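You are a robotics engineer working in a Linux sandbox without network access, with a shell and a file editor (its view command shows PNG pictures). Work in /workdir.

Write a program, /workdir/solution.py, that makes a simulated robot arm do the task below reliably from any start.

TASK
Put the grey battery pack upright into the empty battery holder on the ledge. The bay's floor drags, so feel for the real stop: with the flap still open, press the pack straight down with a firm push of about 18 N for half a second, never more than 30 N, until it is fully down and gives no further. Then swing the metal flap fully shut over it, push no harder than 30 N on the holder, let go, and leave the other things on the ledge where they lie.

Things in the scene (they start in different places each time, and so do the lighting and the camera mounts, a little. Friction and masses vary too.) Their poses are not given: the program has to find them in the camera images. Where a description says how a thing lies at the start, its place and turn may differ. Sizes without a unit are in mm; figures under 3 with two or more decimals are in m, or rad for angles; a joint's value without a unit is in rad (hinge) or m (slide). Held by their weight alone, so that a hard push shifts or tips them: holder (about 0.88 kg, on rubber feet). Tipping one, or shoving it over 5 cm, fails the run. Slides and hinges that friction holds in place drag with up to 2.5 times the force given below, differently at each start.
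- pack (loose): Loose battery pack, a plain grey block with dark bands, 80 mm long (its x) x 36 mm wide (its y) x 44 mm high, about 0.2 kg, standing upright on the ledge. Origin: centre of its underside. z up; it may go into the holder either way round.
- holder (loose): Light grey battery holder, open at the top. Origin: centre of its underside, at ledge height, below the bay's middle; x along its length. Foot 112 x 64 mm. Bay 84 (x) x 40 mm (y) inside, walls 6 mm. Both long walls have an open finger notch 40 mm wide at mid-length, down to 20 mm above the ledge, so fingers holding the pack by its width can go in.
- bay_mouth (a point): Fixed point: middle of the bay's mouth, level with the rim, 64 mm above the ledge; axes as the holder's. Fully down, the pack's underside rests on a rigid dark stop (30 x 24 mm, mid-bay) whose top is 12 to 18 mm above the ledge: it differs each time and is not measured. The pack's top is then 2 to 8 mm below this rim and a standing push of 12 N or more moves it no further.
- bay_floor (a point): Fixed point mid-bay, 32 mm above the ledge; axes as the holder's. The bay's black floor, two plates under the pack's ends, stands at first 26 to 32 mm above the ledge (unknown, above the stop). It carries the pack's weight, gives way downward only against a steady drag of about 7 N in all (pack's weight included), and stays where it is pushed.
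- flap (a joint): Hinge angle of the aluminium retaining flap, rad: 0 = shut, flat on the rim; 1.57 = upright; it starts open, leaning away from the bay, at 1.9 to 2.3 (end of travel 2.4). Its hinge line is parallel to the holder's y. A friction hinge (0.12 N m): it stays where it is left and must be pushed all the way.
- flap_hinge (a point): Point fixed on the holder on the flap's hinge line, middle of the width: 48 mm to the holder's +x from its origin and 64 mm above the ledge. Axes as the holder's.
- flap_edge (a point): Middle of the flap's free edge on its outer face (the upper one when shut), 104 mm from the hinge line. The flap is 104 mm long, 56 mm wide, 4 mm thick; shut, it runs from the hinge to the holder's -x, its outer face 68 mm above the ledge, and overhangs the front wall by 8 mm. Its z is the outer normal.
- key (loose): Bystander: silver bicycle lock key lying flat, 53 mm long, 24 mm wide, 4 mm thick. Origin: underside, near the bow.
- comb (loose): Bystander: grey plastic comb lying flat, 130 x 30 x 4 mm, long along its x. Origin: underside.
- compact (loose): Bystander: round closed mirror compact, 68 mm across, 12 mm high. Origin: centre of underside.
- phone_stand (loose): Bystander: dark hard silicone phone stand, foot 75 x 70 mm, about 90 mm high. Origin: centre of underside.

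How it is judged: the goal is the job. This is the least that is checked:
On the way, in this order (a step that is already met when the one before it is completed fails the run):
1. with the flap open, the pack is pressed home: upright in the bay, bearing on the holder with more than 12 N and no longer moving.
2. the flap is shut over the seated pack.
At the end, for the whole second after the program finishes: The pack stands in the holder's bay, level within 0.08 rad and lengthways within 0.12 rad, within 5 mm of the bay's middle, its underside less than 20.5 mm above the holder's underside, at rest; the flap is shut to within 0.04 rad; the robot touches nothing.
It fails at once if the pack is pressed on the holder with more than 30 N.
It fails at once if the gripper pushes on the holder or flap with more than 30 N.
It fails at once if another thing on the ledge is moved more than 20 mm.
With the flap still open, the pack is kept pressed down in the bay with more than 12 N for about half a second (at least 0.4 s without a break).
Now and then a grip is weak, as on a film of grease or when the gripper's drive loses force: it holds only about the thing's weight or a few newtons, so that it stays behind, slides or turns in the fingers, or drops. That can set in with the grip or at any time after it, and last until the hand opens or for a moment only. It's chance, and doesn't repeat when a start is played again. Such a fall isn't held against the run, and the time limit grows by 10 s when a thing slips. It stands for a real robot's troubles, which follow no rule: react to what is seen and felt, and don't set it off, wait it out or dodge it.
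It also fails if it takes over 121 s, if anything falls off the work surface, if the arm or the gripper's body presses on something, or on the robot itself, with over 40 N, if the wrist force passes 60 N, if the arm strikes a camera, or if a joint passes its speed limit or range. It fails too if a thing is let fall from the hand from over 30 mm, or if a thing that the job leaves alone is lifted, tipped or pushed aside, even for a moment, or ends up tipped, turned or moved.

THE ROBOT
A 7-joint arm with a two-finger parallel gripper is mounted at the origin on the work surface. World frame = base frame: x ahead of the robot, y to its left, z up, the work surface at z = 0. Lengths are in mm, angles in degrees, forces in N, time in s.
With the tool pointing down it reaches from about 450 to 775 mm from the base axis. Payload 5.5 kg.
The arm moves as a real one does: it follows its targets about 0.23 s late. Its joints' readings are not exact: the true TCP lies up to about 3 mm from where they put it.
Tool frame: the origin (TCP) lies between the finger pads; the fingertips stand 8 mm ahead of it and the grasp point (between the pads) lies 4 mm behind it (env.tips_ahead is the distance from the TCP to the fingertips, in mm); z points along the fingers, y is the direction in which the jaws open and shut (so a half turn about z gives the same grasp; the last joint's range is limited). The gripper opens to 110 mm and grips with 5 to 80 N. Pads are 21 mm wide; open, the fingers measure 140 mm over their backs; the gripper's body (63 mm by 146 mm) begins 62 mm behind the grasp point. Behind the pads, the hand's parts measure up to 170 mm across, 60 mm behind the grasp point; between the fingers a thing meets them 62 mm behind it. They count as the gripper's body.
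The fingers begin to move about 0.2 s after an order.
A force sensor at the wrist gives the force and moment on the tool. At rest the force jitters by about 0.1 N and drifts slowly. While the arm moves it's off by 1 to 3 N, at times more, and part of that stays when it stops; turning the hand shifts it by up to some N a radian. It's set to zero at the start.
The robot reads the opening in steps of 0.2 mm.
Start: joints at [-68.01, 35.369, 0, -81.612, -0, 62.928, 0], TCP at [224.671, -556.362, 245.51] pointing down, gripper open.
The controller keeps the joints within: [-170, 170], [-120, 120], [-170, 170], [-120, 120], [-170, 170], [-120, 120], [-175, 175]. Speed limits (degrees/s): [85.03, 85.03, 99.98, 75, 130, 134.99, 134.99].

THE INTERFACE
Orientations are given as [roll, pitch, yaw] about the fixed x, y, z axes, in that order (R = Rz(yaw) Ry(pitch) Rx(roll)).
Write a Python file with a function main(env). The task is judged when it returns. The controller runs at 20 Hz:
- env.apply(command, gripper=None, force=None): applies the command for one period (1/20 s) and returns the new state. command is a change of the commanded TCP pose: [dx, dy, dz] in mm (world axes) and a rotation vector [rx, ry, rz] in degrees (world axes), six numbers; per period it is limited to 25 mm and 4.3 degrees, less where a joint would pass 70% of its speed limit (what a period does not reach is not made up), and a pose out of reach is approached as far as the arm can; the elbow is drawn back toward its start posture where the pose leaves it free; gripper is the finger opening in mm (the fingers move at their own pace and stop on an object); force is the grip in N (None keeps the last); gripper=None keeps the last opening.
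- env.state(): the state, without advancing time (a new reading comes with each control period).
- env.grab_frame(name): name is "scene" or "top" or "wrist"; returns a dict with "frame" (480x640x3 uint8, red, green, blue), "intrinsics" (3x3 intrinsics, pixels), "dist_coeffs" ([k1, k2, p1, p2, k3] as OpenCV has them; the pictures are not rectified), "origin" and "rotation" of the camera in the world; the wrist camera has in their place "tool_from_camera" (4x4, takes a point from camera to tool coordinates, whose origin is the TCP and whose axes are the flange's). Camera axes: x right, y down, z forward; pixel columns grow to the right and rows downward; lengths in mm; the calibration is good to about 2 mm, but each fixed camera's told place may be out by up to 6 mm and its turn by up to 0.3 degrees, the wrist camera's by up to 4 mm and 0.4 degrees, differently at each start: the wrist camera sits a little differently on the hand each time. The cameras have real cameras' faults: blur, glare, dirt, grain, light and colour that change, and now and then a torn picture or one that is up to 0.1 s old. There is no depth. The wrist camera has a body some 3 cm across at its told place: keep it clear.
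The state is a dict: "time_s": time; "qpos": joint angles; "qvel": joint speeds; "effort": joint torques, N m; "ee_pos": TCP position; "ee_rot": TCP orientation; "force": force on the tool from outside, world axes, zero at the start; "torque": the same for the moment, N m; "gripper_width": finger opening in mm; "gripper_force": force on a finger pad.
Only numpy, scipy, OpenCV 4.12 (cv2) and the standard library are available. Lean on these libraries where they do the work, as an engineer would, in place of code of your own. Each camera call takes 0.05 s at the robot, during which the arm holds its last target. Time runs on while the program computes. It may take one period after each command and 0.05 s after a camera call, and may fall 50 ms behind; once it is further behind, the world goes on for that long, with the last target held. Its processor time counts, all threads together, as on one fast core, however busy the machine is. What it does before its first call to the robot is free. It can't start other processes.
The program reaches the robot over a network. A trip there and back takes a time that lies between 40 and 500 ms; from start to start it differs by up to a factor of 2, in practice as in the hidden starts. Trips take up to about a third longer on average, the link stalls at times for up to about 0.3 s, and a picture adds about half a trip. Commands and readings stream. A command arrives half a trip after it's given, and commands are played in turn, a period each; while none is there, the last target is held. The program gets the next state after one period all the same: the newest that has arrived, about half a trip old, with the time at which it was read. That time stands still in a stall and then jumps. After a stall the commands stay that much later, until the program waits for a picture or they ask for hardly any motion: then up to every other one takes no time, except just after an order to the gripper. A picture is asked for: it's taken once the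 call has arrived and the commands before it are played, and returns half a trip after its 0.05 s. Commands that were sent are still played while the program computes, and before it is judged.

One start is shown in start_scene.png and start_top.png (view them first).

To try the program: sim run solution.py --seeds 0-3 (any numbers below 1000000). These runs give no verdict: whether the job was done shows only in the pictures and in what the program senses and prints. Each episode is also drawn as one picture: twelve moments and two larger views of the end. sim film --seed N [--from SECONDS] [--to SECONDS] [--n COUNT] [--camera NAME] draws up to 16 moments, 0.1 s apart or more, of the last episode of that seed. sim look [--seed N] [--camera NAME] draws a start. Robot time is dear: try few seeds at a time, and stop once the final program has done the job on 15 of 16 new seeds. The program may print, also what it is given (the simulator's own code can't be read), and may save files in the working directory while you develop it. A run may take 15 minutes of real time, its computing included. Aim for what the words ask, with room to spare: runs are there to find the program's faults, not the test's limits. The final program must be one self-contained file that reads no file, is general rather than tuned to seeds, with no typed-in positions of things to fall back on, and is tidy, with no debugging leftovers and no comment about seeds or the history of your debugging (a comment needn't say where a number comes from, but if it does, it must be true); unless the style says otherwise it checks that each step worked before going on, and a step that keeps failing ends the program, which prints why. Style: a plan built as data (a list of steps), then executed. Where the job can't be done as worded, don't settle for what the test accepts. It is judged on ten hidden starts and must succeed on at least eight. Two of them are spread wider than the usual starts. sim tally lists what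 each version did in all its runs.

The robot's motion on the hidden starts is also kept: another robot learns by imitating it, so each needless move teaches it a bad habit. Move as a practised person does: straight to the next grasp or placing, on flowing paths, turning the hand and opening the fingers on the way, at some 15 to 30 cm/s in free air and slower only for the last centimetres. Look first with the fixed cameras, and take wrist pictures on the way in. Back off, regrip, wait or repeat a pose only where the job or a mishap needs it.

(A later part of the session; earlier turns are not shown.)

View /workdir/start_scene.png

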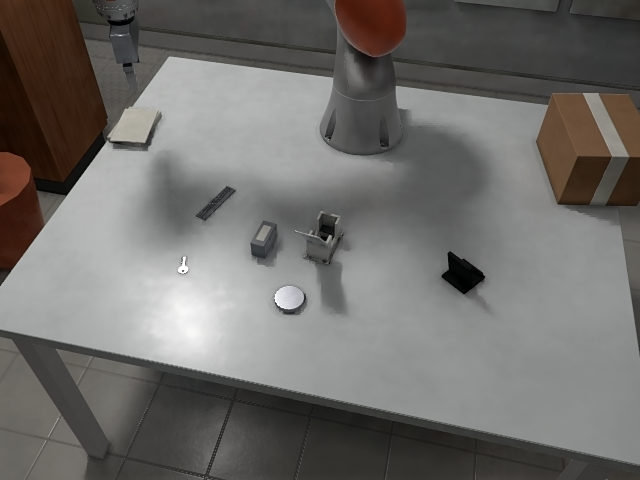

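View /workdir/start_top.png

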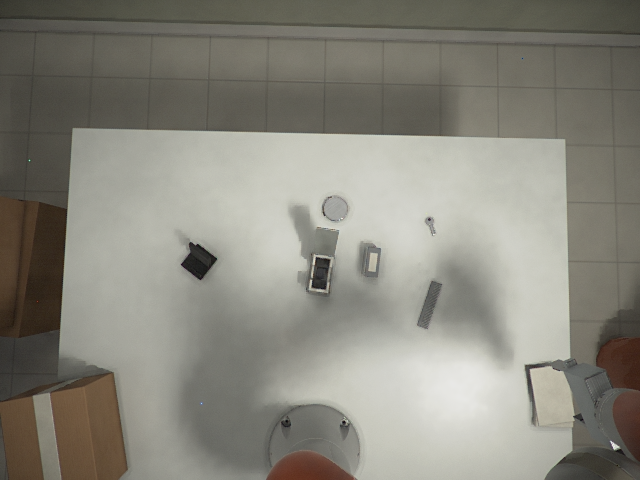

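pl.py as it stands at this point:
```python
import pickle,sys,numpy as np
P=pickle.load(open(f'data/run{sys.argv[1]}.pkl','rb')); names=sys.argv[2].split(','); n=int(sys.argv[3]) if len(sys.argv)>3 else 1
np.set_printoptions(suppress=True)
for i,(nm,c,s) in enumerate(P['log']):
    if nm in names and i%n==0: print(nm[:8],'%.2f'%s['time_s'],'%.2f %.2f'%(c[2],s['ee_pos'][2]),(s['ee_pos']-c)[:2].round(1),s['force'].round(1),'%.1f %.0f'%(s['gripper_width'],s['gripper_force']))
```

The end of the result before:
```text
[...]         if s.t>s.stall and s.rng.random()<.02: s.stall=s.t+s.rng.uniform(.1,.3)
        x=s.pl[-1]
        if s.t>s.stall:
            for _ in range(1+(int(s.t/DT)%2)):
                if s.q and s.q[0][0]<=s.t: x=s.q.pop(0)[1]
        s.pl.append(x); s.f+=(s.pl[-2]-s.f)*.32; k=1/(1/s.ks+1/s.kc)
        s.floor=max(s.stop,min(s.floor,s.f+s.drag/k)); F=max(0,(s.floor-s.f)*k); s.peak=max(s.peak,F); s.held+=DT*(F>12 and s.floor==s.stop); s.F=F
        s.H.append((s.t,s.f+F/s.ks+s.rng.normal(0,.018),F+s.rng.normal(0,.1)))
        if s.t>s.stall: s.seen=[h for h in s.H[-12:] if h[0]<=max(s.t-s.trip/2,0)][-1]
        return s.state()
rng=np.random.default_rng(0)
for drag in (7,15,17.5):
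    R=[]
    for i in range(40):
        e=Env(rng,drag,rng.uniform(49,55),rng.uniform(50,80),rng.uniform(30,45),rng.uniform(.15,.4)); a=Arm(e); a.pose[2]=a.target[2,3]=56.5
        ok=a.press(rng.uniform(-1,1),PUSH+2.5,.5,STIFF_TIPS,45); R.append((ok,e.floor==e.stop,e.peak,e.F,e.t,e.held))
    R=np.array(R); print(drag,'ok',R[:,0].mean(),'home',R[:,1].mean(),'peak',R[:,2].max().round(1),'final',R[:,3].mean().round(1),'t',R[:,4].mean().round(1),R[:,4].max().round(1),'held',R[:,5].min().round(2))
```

```bash
cd /workdir && python3 pl.py 37 press_with_tips 2 | head -150; python3 pl.py 37 press_pack 6 | tail -50; python3 - <<'P'
import pickle,numpy as np
P=pickle.load(open('data/run37.pkl','rb'))
last=None
for i,(n,c,s) in enumerate(P['log']):
    if last and n!=last[0]: print(last[0], round(last[2]['time_s'],1),(last[2]['ee_pos']-last[1]).round(2), last[2]['qpos'].round(0))
    last=(n,c,s)
P
```

```text
press_wi 52.75 126.16 129.67 [ 2.  -0.7] [ 0.4 -0.7 -0.3] 47.9 0
press_wi 52.82 117.13 129.67 [ 2.  -0.7] [ 0.5 -0.8 -0.2] 47.9 0
press_wi 52.91 107.44 129.68 [ 2.  -0.6] [ 0.5 -0.7 -0.1] 47.9 0
press_wi 53.05 97.74 129.61 [ 2.  -0.7] [ 0.4 -0.7  0.2] 47.9 0
press_wi 53.14 89.24 128.60 [ 2.1 -0.7] [ 0.4 -0.8  0.9] 47.9 0
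press_wi 53.22 85.04 125.88 [ 2.1 -0.6] [ 0.3 -1.1  1. ] 33.8 0
press_wi 53.32 82.90 119.66 [ 2.1 -0.6] [ 0.7 -1.1 -0.2] 7.6 0
press_wi 53.42 80.92 111.82 [ 2.1 -0.6] [ 0.2 -0.5  0.3] 3.6 0
press_wi 53.54 78.95 102.26 [ 2.1 -0.6] [ 0.8 -1.   0.1] 3.1 0
press_wi 53.63 76.98 95.41 [ 2.  -0.7] [ 0.9 -1.   0.3] 2.9 0
press_wi 53.72 75.01 90.68 [ 2.  -0.6] [ 0.4 -1.2 -0. ] 2.9 0
press_wi 53.82 73.04 86.57 [ 2.  -0.7] [-0.1 -1.  -0.1] 2.9 0
press_wi 53.94 72.55 83.04 [ 2.  -0.7] [ 0.5 -0.9 -0.3] 2.9 0
press_wi 54.05 72.55 80.88 [ 2.  -0.7] [ 0.4 -0.9 -0.4] 2.9 0
press_wi 54.16 72.55 78.80 [ 2.  -0.7] [-0.1 -0.8  0.1] 2.9 0
press_wi 54.25 72.55 77.04 [ 2.  -0.7] [ 0.  -0.5 -0. ] 2.9 0
press_wi 54.33 72.55 75.45 [ 2.  -0.7] [ 0.6 -0.8 -0.1] 2.9 0
press_wi 54.42 72.55 74.24 [ 1.9 -0.7] [ 0.4 -0.9 -0.2] 2.9 0
press_wi 54.52 72.55 73.36 [ 2.  -0.7] [ 0.4 -0.8  0.3] 2.9 0
press_wi 54.65 72.55 72.96 [ 2.  -0.7] [ 0.3 -0.8  0.1] 2.9 0
press_wi 54.75 72.55 72.83 [ 2.  -0.7] [ 0.4 -0.8  0.2] 2.9 0
press_wi 54.84 72.55 72.76 [ 2.  -0.7] [ 0.2 -0.7  0.1] 2.9 0
press_wi 54.94 72.55 72.74 [ 2.  -0.7] [ 0.3 -0.8  0.2] 2.9 0
press_wi 55.03 72.25 72.71 [ 2.  -0.7] [ 0.3 -0.8  0.2] 2.9 0
press_wi 55.12 71.95 72.71 [ 2.  -0.7] [ 0.3 -0.8  0.2] 2.9 0
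press_wi 55.17 71.65 72.72 [ 2.  -0.7] [ 0.4 -0.8  0.2] 2.9 0
press_wi 55.27 71.48 72.71 [ 1.9 -0.7] [ 0.3 -0.8  0.2] 2.9 0
press_wi 55.41 71.43 72.64 [ 2.  -0.7] [ 0.3 -0.8  0.2] 2.9 0
press_wi 55.55 71.36 72.47 [ 2.  -0.7] [ 0.3 -0.8  0.5] 2.9 0
press_wi 55.62 71.09 72.28 [ 2.  -0.7] [ 0.4 -0.6  0.2] 2.9 0
press_wi 55.73 70.89 71.99 [ 2.  -0.7] [ 0.2 -0.7  0.2] 2.9 0
press_wi 55.84 70.60 71.79 [ 2.  -0.6] [ 0.3 -0.7  0.1] 2.9 0
press_wi 55.95 70.47 71.67 [ 2.  -0.7] [ 0.1 -0.9  0.1] 2.9 0
press_wi 55.98 70.41 71.61 [ 2.  -0.7] [ 0.3 -0.8  0.2] 2.9 0
press_wi 56.08 70.28 71.47 [ 2.  -0.7] [ 0.3 -0.6  0.2] 2.9 0
press_wi 56.19 70.08 71.21 [ 2.  -0.7] [ 0.2 -0.6  0.1] 2.9 0
press_wi 56.32 69.82 70.95 [ 2.  -0.6] [ 0.3 -0.7  0.1] 2.9 0
press_wi 56.42 69.60 70.80 [ 2.  -0.7] [ 0.4 -0.7  0.1] 2.9 0
press_wi 56.51 69.53 70.68 [ 2.  -0.7] [ 0.3 -0.6  0.2] 2.9 0
press_wi 56.65 69.30 70.50 [ 2.  -0.7] [ 0.4 -0.6  0.2] 2.9 0
press_wi 56.76 69.15 70.28 [ 2.  -0.7] [ 0.3 -0.7  0.3] 2.9 0
press_wi 56.85 68.96 70.08 [ 2.  -0.7] [ 0.5 -0.7  0.2] 2.9 0
press_wi 56.94 68.76 69.92 [ 2.  -0.7] [ 0.3 -0.5  0.3] 2.9 0
press_wi 57.02 68.60 69.78 [ 2.  -0.6] [ 0.3 -0.4  0.2] 2.9 0
press_wi 57.09 68.50 69.68 [ 2.  -0.7] [ 0.3 -0.5  0.1] 2.9 0
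press_wi 57.25 68.29 69.36 [ 2.  -0.7] [ 0.5 -0.7  0.2] 2.9 0
press_wi 57.33 68.03 69.22 [ 2.  -0.7] [ 0.3 -0.7  0.3] 2.9 0
press_wi 57.44 67.86 69.04 [ 2.  -0.7] [ 0.4 -0.6  0.1] 2.9 0
press_wi 57.53 67.72 68.86 [ 2.  -0.7] [ 0.4 -0.7  0.3] 2.9 0
press_wi 57.65 67.54 68.67 [ 2.  -0.7] [ 0.4 -0.5  0.1] 2.9 0
press_wi 57.75 67.35 68.52 [ 2.  -0.7] [ 0.2 -0.6  0.3] 2.9 0
press_wi 57.85 67.20 68.34 [ 2.  -0.7] [ 0.3 -0.4  0.1] 2.9 0
press_wi 57.95 67.01 68.12 [ 2.  -0.7] [ 0.3 -0.6 -0. ] 2.9 0
press_wi 57.99 66.88 68.03 [ 1.9 -0.7] [ 0.3 -0.4  0. ] 2.9 0
press_wi 58.15 66.73 67.77 [ 2.  -0.7] [ 0.3 -0.5 -0. ] 2.9 0
press_wi 58.25 66.43 67.59 [ 2.  -0.7] [ 0.1 -0.3  1. ] 2.9 0
press_wi 58.35 66.42 67.51 [ 2.  -0.6] [-0.5 -0.5  4.5] 2.9 2
press_wi 58.42 66.42 67.42 [ 2.  -0.6] [-0.5 -0.6  4.6] 2.9 2
press_wi 58.51 66.42 67.27 [ 2.  -0.6] [-0.7 -0.5  4.7] 2.9 2
press_wi 58.63 66.42 67.09 [ 2.1 -0.6] [-0.6 -0.6  4.6] 2.9 2
press_wi 58.66 66.42 67.04 [ 2.  -0.6] [-0.6 -0.7  4.6] 2.9 2
press_wi 58.76 66.42 66.87 [ 2.  -0.7] [-0.5 -0.6  4.6] 2.9 2
press_wi 58.92 66.42 66.73 [ 2.  -0.7] [-0.5 -0.6  4.5] 2.9 2
press_wi 59.04 66.42 66.67 [ 2.  -0.6] [-0.5 -0.6  4.6] 2.9 2
press_wi 59.13 66.42 66.72 [ 2.  -0.6] [-0.4 -0.7  4.4] 2.9 2
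press_wi 59.24 66.42 66.69 [ 2.  -0.6] [-0.5 -0.6  4.5] 2.9 2
press_wi 59.34 66.42 66.67 [ 2.  -0.6] [-0.5 -0.6  4.4] 2.9 2
press_wi 59.36 65.75 66.69 [ 2.  -0.6] [-0.6 -0.7  4.5] 2.9 2
press_wi 59.46 65.75 66.69 [ 2.  -0.6] [-0.5 -0.6  4.5] 2.9 2
press_wi 59.63 65.75 66.69 [ 2.  -0.7] [-0.5 -0.6  4.5] 2.9 2
press_wi 59.72 65.75 66.67 [ 2.  -0.6] [-0.6 -0.5  4.5] 2.9 2
press_wi 59.85 65.75 66.60 [ 2.  -0.6] [-0.6 -0.5  4.6] 2.9 2
press_wi 59.93 65.75 66.37 [ 2.  -0.6] [-0.6 -0.6  4.5] 2.9 2
press_wi 59.99 65.75 66.24 [ 2.  -0.6] [-0.7 -0.6  4.7] 2.9 2
press_wi 60.06 65.75 66.15 [ 2.  -0.6] [-0.7 -0.5  4.4] 2.9 2
press_wi 60.16 65.75 66.07 [ 2.  -0.6] [-0.7 -0.6  4.5] 2.9 2
press_wi 60.35 65.75 66.05 [ 2.  -0.6] [-0.5 -0.7  4.4] 2.9 2
press_wi 60.46 65.75 66.02 [ 2.  -0.7] [-0.6 -0.6  4.5] 2.9 2
press_wi 60.52 65.75 66.00 [ 2.  -0.6] [-0.6 -0.6  4.5] 2.9 2
press_wi 60.62 65.60 66.02 [ 2.  -0.6] [-0.5 -0.7  4.6] 2.9 2
press_wi 60.75 65.30 65.99 [ 2.  -0.7] [-0.6 -0.7  4.5] 2.9 2
press_wi 60.83 65.00 66.02 [ 2.  -0.6] [-0.6 -0.7  4.4] 2.9 2
press_wi 60.95 64.70 66.01 [ 2.  -0.6] [-0.6 -0.7  4.5] 2.9 2
press_wi 61.05 64.64 66.02 [ 2.  -0.6] [-0.7 -0.5  4.5] 2.9 2
press_wi 61.13 64.59 65.88 [ 2.  -0.6] [-0.8 -0.7  4.6] 2.9 2
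press_wi 61.22 64.43 65.72 [ 2.  -0.6] [-0.8 -0.6  4.6] 2.9 2
press_wi 61.27 64.36 65.58 [ 2.  -0.6] [-0.8 -0.7  4.4] 2.9 2
press_wi 61.43 64.08 65.18 [ 2.  -0.6] [-0.7 -0.8  4.6] 2.9 2
press_wi 61.54 63.78 65.01 [ 2.  -0.6] [-0.7 -0.6  4.5] 2.9 2
press_wi 61.58 63.65 64.98 [ 2.  -0.6] [-0.7 -0.5  4.4] 2.9 2
press_wi 61.68 63.55 64.86 [ 2.  -0.6] [-0.8 -0.6  4.5] 2.9 2
press_wi 61.85 63.35 64.67 [ 2.  -0.6] [-0.6 -0.6  4.7] 2.9 2
press_wi 61.95 63.23 64.46 [ 2.  -0.6] [-0.6 -0.7  4.8] 2.9 2
press_wi 62.04 62.99 64.25 [ 2.  -0.7] [-0.6 -0.8  4.7] 2.9 2
press_wi 62.14 62.78 64.04 [ 2.  -0.6] [-0.6 -0.6  5.1] 2.9 2
press_wi 62.25 62.76 63.99 [ 2.1 -0.6] [-1.7 -1.  10.1] 2.9 5
press_wi 62.29 62.76 63.95 [ 2.1 -0.6] [-2.1 -1.1 11.9] 2.9 6
press_wi 62.41 62.76 63.86 [ 2.1 -0.6] [-3.4 -1.4 17.3] 2.9 9
press_wi 62.51 62.76 63.81 [ 2.2 -0.6] [-5.1 -1.7 24.3] 2.9 12
press_wi 62.61 62.76 63.70 [ 2.2 -0.6] [-6.7 -2.2 30.9] 2.9 15
press_wi 62.73 62.76 63.70 [ 2.2 -0.6] [-7.5 -2.4 33.9] 2.9 17
press_wi 62.83 62.76 63.64 [ 2.2 -0.6] [-7.9 -2.4 34.8] 2.9 17
press_wi 62.90 62.76 63.64 [ 2.2 -0.5] [-7.8 -2.5 35.2] 2.9 17
press_wi 63.04 62.76 63.64 [ 2.2 -0.5] [-7.9 -2.5 35.3] 2.9 18
press_wi 63.13 62.76 63.65 [ 2.2 -0.5] [-7.9 -2.5 35.3] 2.9 18
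press_wi 63.23 62.76 63.62 [ 2.2 -0.5] [-8.  -2.5 35.2] 2.9 18
press_wi 63.32 63.39 63.64 [ 2.2 -0.5] [-7.9 -2.6 35.2] 2.9 17
press_wi 63.36 63.39 63.62 [ 2.2 -0.6] [-7.9 -2.5 35.1] 2.9 17
press_wi 63.54 63.39 63.66 [ 2.2 -0.5] [-7.8 -2.5 35.1] 2.9 17
press_wi 63.62 63.39 63.62 [ 2.2 -0.5] [-7.8 -2.5 34.9] 2.9 17
press_wi 63.75 63.39 63.72 [ 2.2 -0.5] [-5.4 -1.9 24.7] 2.9 12
press_wi 63.85 63.39 63.79 [ 2.1 -0.6] [-4.1 -1.6 19.3] 2.9 10
press_wi 63.90 63.39 63.83 [ 2.1 -0.6] [-3.7 -1.3 17.6] 2.9 9
press_wi 63.99 63.39 63.84 [ 2.1 -0.6] [-3.2 -1.3 15.8] 2.9 8
press_wi 64.15 63.39 63.83 [ 2.1 -0.6] [-3.  -1.2 14.7] 2.9 7
press_wi 64.25 63.39 63.84 [ 2.1 -0.6] [-2.8 -1.3 14.4] 2.9 7
press_wi 64.35 63.39 63.83 [ 2.1 -0.6] [-2.7 -1.3 14.1] 2.9 7
press_wi 64.43 63.39 63.84 [ 2.1 -0.6] [-2.7 -1.2 14.2] 2.9 7
press_wi 64.55 63.24 63.85 [ 2.1 -0.6] [-2.4 -1.3 14.1] 2.9 7
press_wi 64.60 62.94 63.85 [ 2.1 -0.6] [-2.4 -1.2 13.9] 2.9 7
press_wi 64.62 62.90 63.84 [ 2.1 -0.5] [-2.5 -1.2 14. ] 2.9 7
press_wi 64.85 62.90 63.86 [ 2.1 -0.6] [-2.5 -1.2 13.9] 2.9 7
press_wi 64.95 62.90 63.85 [ 2.1 -0.6] [-2.5 -1.2 13.8] 2.9 7
press_wi 65.05 62.88 63.80 [ 2.1 -0.6] [-3.2 -1.4 17.6] 2.9 9
press_wi 65.12 62.98 63.72 [ 2.1 -0.6] [-4.2 -1.7 22.1] 2.9 11
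press_wi 65.23 62.98 63.70 [ 2.2 -0.6] [-5.2 -1.9 25.9] 2.9 13
press_wi 65.34 62.98 63.69 [ 2.2 -0.5] [-5.6 -2.  27.7] 2.9 14
press_wi 65.45 62.98 63.67 [ 2.2 -0.5] [-5.9 -2.2 28.3] 2.9 14
press_wi 65.53 62.98 63.69 [ 2.2 -0.6] [-5.8 -2.1 27.7] 2.9 14
press_wi 65.63 62.98 63.70 [ 2.2 -0.5] [-5.5 -2.  26.7] 2.9 13
press_wi 65.73 62.98 63.67 [ 2.2 -0.5] [-5.4 -2.  26.3] 2.9 13
press_wi 65.85 63.23 63.68 [ 2.2 -0.5] [-5.3 -1.9 25.9] 2.9 13
press_wi 65.92 63.23 63.69 [ 2.2 -0.5] [-5.3 -1.9 25.8] 2.9 13
press_wi 65.99 63.23 63.67 [ 2.2 -0.6] [-5.2 -2.  25.7] 2.9 13
press_wi 66.09 63.23 63.67 [ 2.2 -0.6] [-5.2 -1.8 25.6] 2.9 13
press_wi 66.24 63.23 63.72 [ 2.2 -0.6] [-4.7 -1.8 22.2] 2.9 11
press_wi 66.34 63.23 63.75 [ 2.1 -0.6] [-4.1 -1.7 20. ] 2.9 10
press_wi 66.42 63.23 63.72 [ 2.1 -0.6] [-3.9 -1.6 19. ] 2.9 9
press_wi 66.55 63.23 63.75 [ 2.1 -0.6] [-3.6 -1.6 18.1] 2.9 9
press_wi 66.65 63.23 63.74 [ 2.1 -0.6] [-3.7 -1.6 17.8] 2.9 9
press_wi 66.73 63.23 63.74 [ 2.1 -0.6] [-3.2 -1.5 17.6] 2.9 9
press_wi 66.84 63.23 63.76 [ 2.1 -0.5] [-3.4 -1.5 17.5] 2.9 9
press_wi 66.94 63.08 63.77 [ 2.1 -0.6] [-3.2 -1.5 17.4] 2.9 9
press_wi 67.04 62.93 63.75 [ 2.1 -0.5] [-3.2 -1.4 17.3] 2.9 9
press_wi 67.06 62.91 63.75 [ 2.1 -0.6] [-3.2 -1.4 17.3] 2.9 9
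press_wi 67.21 62.91 63.76 [ 2.2 -0.6] [-3.2 -1.4 17.2] 2.9 9
press_wi 67.21 62.91 63.76 [ 2.2 -0.6] [-3.2 -1.4 17.2] 2.9 9
press_wi 67.44 62.97 63.69 [ 2.2 -0.6] [-4.6 -1.7 23. ] 2.9 11
press_wi 67.54 62.97 63.67 [ 2.2 -0.6] [-5.  -1.8 25. ] 2.9 12
press_wi 67.62 62.97 63.65 [ 2.2 -0.6] [-5.3 -1.9 26. ] 2.9 13
press_pa 43.83 56.01 68.64 [ 1.9 -0.7] [ 0.1 -1.  -2.3] 35.8 10
press_pa 44.12 56.01 61.06 [ 1.9 -0.6] [-1.2 -1.5  5.5] 35.8 10
press_pa 44.41 56.01 56.88 [ 2.  -0.7] [-1.1 -1.2  4.5] 35.8 10
press_pa 44.73 56.01 56.28 [ 2.  -0.7] [-1.3 -0.7  4.7] 35.8 45
press_pa 44.97 55.52 56.27 [ 2.  -0.6] [-1.3 -1.2  4.6] 35.8 45
press_pa 45.29 55.52 56.16 [ 2.  -0.7] [-1.2 -1.2  4.7] 35.8 45
press_pa 45.62 55.13 55.81 [ 2.  -0.7] [-1.1 -1.2  4.6] 35.8 45
press_pa 45.93 55.00 55.64 [ 2.  -0.7] [-1.2 -1.1  4.6] 35.8 45
press_pa 46.23 54.72 55.42 [ 2.  -0.7] [-1.2 -1.3  4.6] 35.8 45
press_pa 46.52 54.55 55.22 [ 2.  -0.7] [-1.1 -1.4  4.5] 35.8 45
press_pa 46.82 54.32 54.96 [ 1.9 -0.7] [-1.2 -1.4  4.5] 35.8 45
press_pa 47.12 54.13 54.78 [ 2.  -0.7] [-1.2 -1.5  4.4] 35.8 45
press_pa 47.42 53.89 54.56 [ 2.  -0.7] [-1.1 -1.4  4.4] 35.8 45
press_pa 47.64 53.73 54.42 [ 2.  -0.6] [-1.1 -1.5  4.4] 35.8 45
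press_pa 47.95 53.48 54.19 [ 2.  -0.7] [-1.  -1.4  4.6] 35.8 45
press_pa 48.33 53.29 53.96 [ 2.  -0.7] [-1.1 -1.4  4.7] 35.8 45
press_pa 48.61 53.22 53.75 [ 2.  -0.7] [-0.9 -1.5  4.6] 35.8 45
press_pa 48.92 52.90 53.61 [ 2.  -0.7] [-1.  -1.5  4.6] 35.8 45
press_pa 49.23 52.78 53.48 [ 2.  -0.7] [-1.  -1.6  4.6] 35.8 45
press_pa 49.44 52.59 53.27 [ 2.  -0.7] [-1.2 -1.6  4.4] 35.8 45
press_pa 49.83 52.37 53.07 [ 2.  -0.7] [-1.  -1.5  4.5] 35.8 45
approach_pack 2.3 [-42.73 -87.46  35.63] [ -39.   28.   -5. -110.   -1.   39.   50.]
sight_pack 2.8 [-2.13 -4.64  1.85] [ -24.   31.   -8. -114.   -2.   34.   72.]
take_pack 5.4 [-0.02  0.   -0.  ] [ -24.   42.   -7. -114.   -2.   23.   75.]
carry_pack 7.3 [ -42.66 -107.09   -3.3 ] [ -13.   29.    8. -115.  -14.   32.   51.]
hover_over_pack 8.3 [37.31 91.98  9.37] [ -12.   31.   15. -112.  -17.   33.   27.]
sight_pack 8.9 [2.38 5.36 0.54] [ -23.   30.   14. -117.  -15.   29.   14.]
search_pack 12.3 [ 3.09  5.81 -1.69] [-65.  35.  -3. -83.   2.  62.  -2.]
sight_fallen_pack 16.1 [-0.42 -1.02  0.31] [ -36.   30.   19. -117.  -16.   35.  -46.]
roll_pack 29.1 [ 0.98 -1.72 -2.24] [  6.  45. -13. -99. -14.  66. 149.]
approach_pack 30.5 [ 1.81 -0.6  -0.01] [ -27.   28.   11. -119.   -9.   33.   83.]
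sight_pack 31.1 [ 1.95 -0.64  0.13] [ -34.   29.   19. -119.  -15.   35.   54.]
take_pack 33.6 [ 1.92 -0.71  0.18] [ -23.   40.    9. -119.  -20.   21.   58.]
carry_pack 34.6 [-33.81 -67.06 -38.19] [ -26.   33.   12. -119.  -16.   28.   54.]
hover_over_pack 35.3 [35.49 59.78  7.36] [ -22.   30.   17. -116.  -16.   35.   44.]
sight_pack 35.9 [5.1  4.52 0.79] [ -29.   29.   16. -119.  -15.   33.   33.]
take_pack 38.6 [ 2.02 -0.64  0.17] [ -19.   39.    4. -119.  -12.   20.   52.]
carry_pack 40.3 [-38.01 -75.47  -3.52] [ -11.   33.   17. -109.  -16.   38.   31.]
sight_bay 41.1 [ 1.52 -1.4   0.05] [  -3.   37.   18. -101.  -16.   42.   18.]
insert_pack 43.8 [ 1.91 -0.67 14.2 ] [  14.   44.    7. -100.  -10.   35.   21.]
press_pack 50.0 [ 1.99 -0.71  0.67] [ 19.  45.   1. -99.  -2.  33.  15.]
release_pack 50.7 [ 1.97 -0.64  0.21] [ 19.  45.   0. -99.  -1.  33.  15.]
sight_pack_in_bay 52.1 [ 2.12 -0.66 -1.26] [ 18.  38.   1. -97.  -1.  44.  14.]
```

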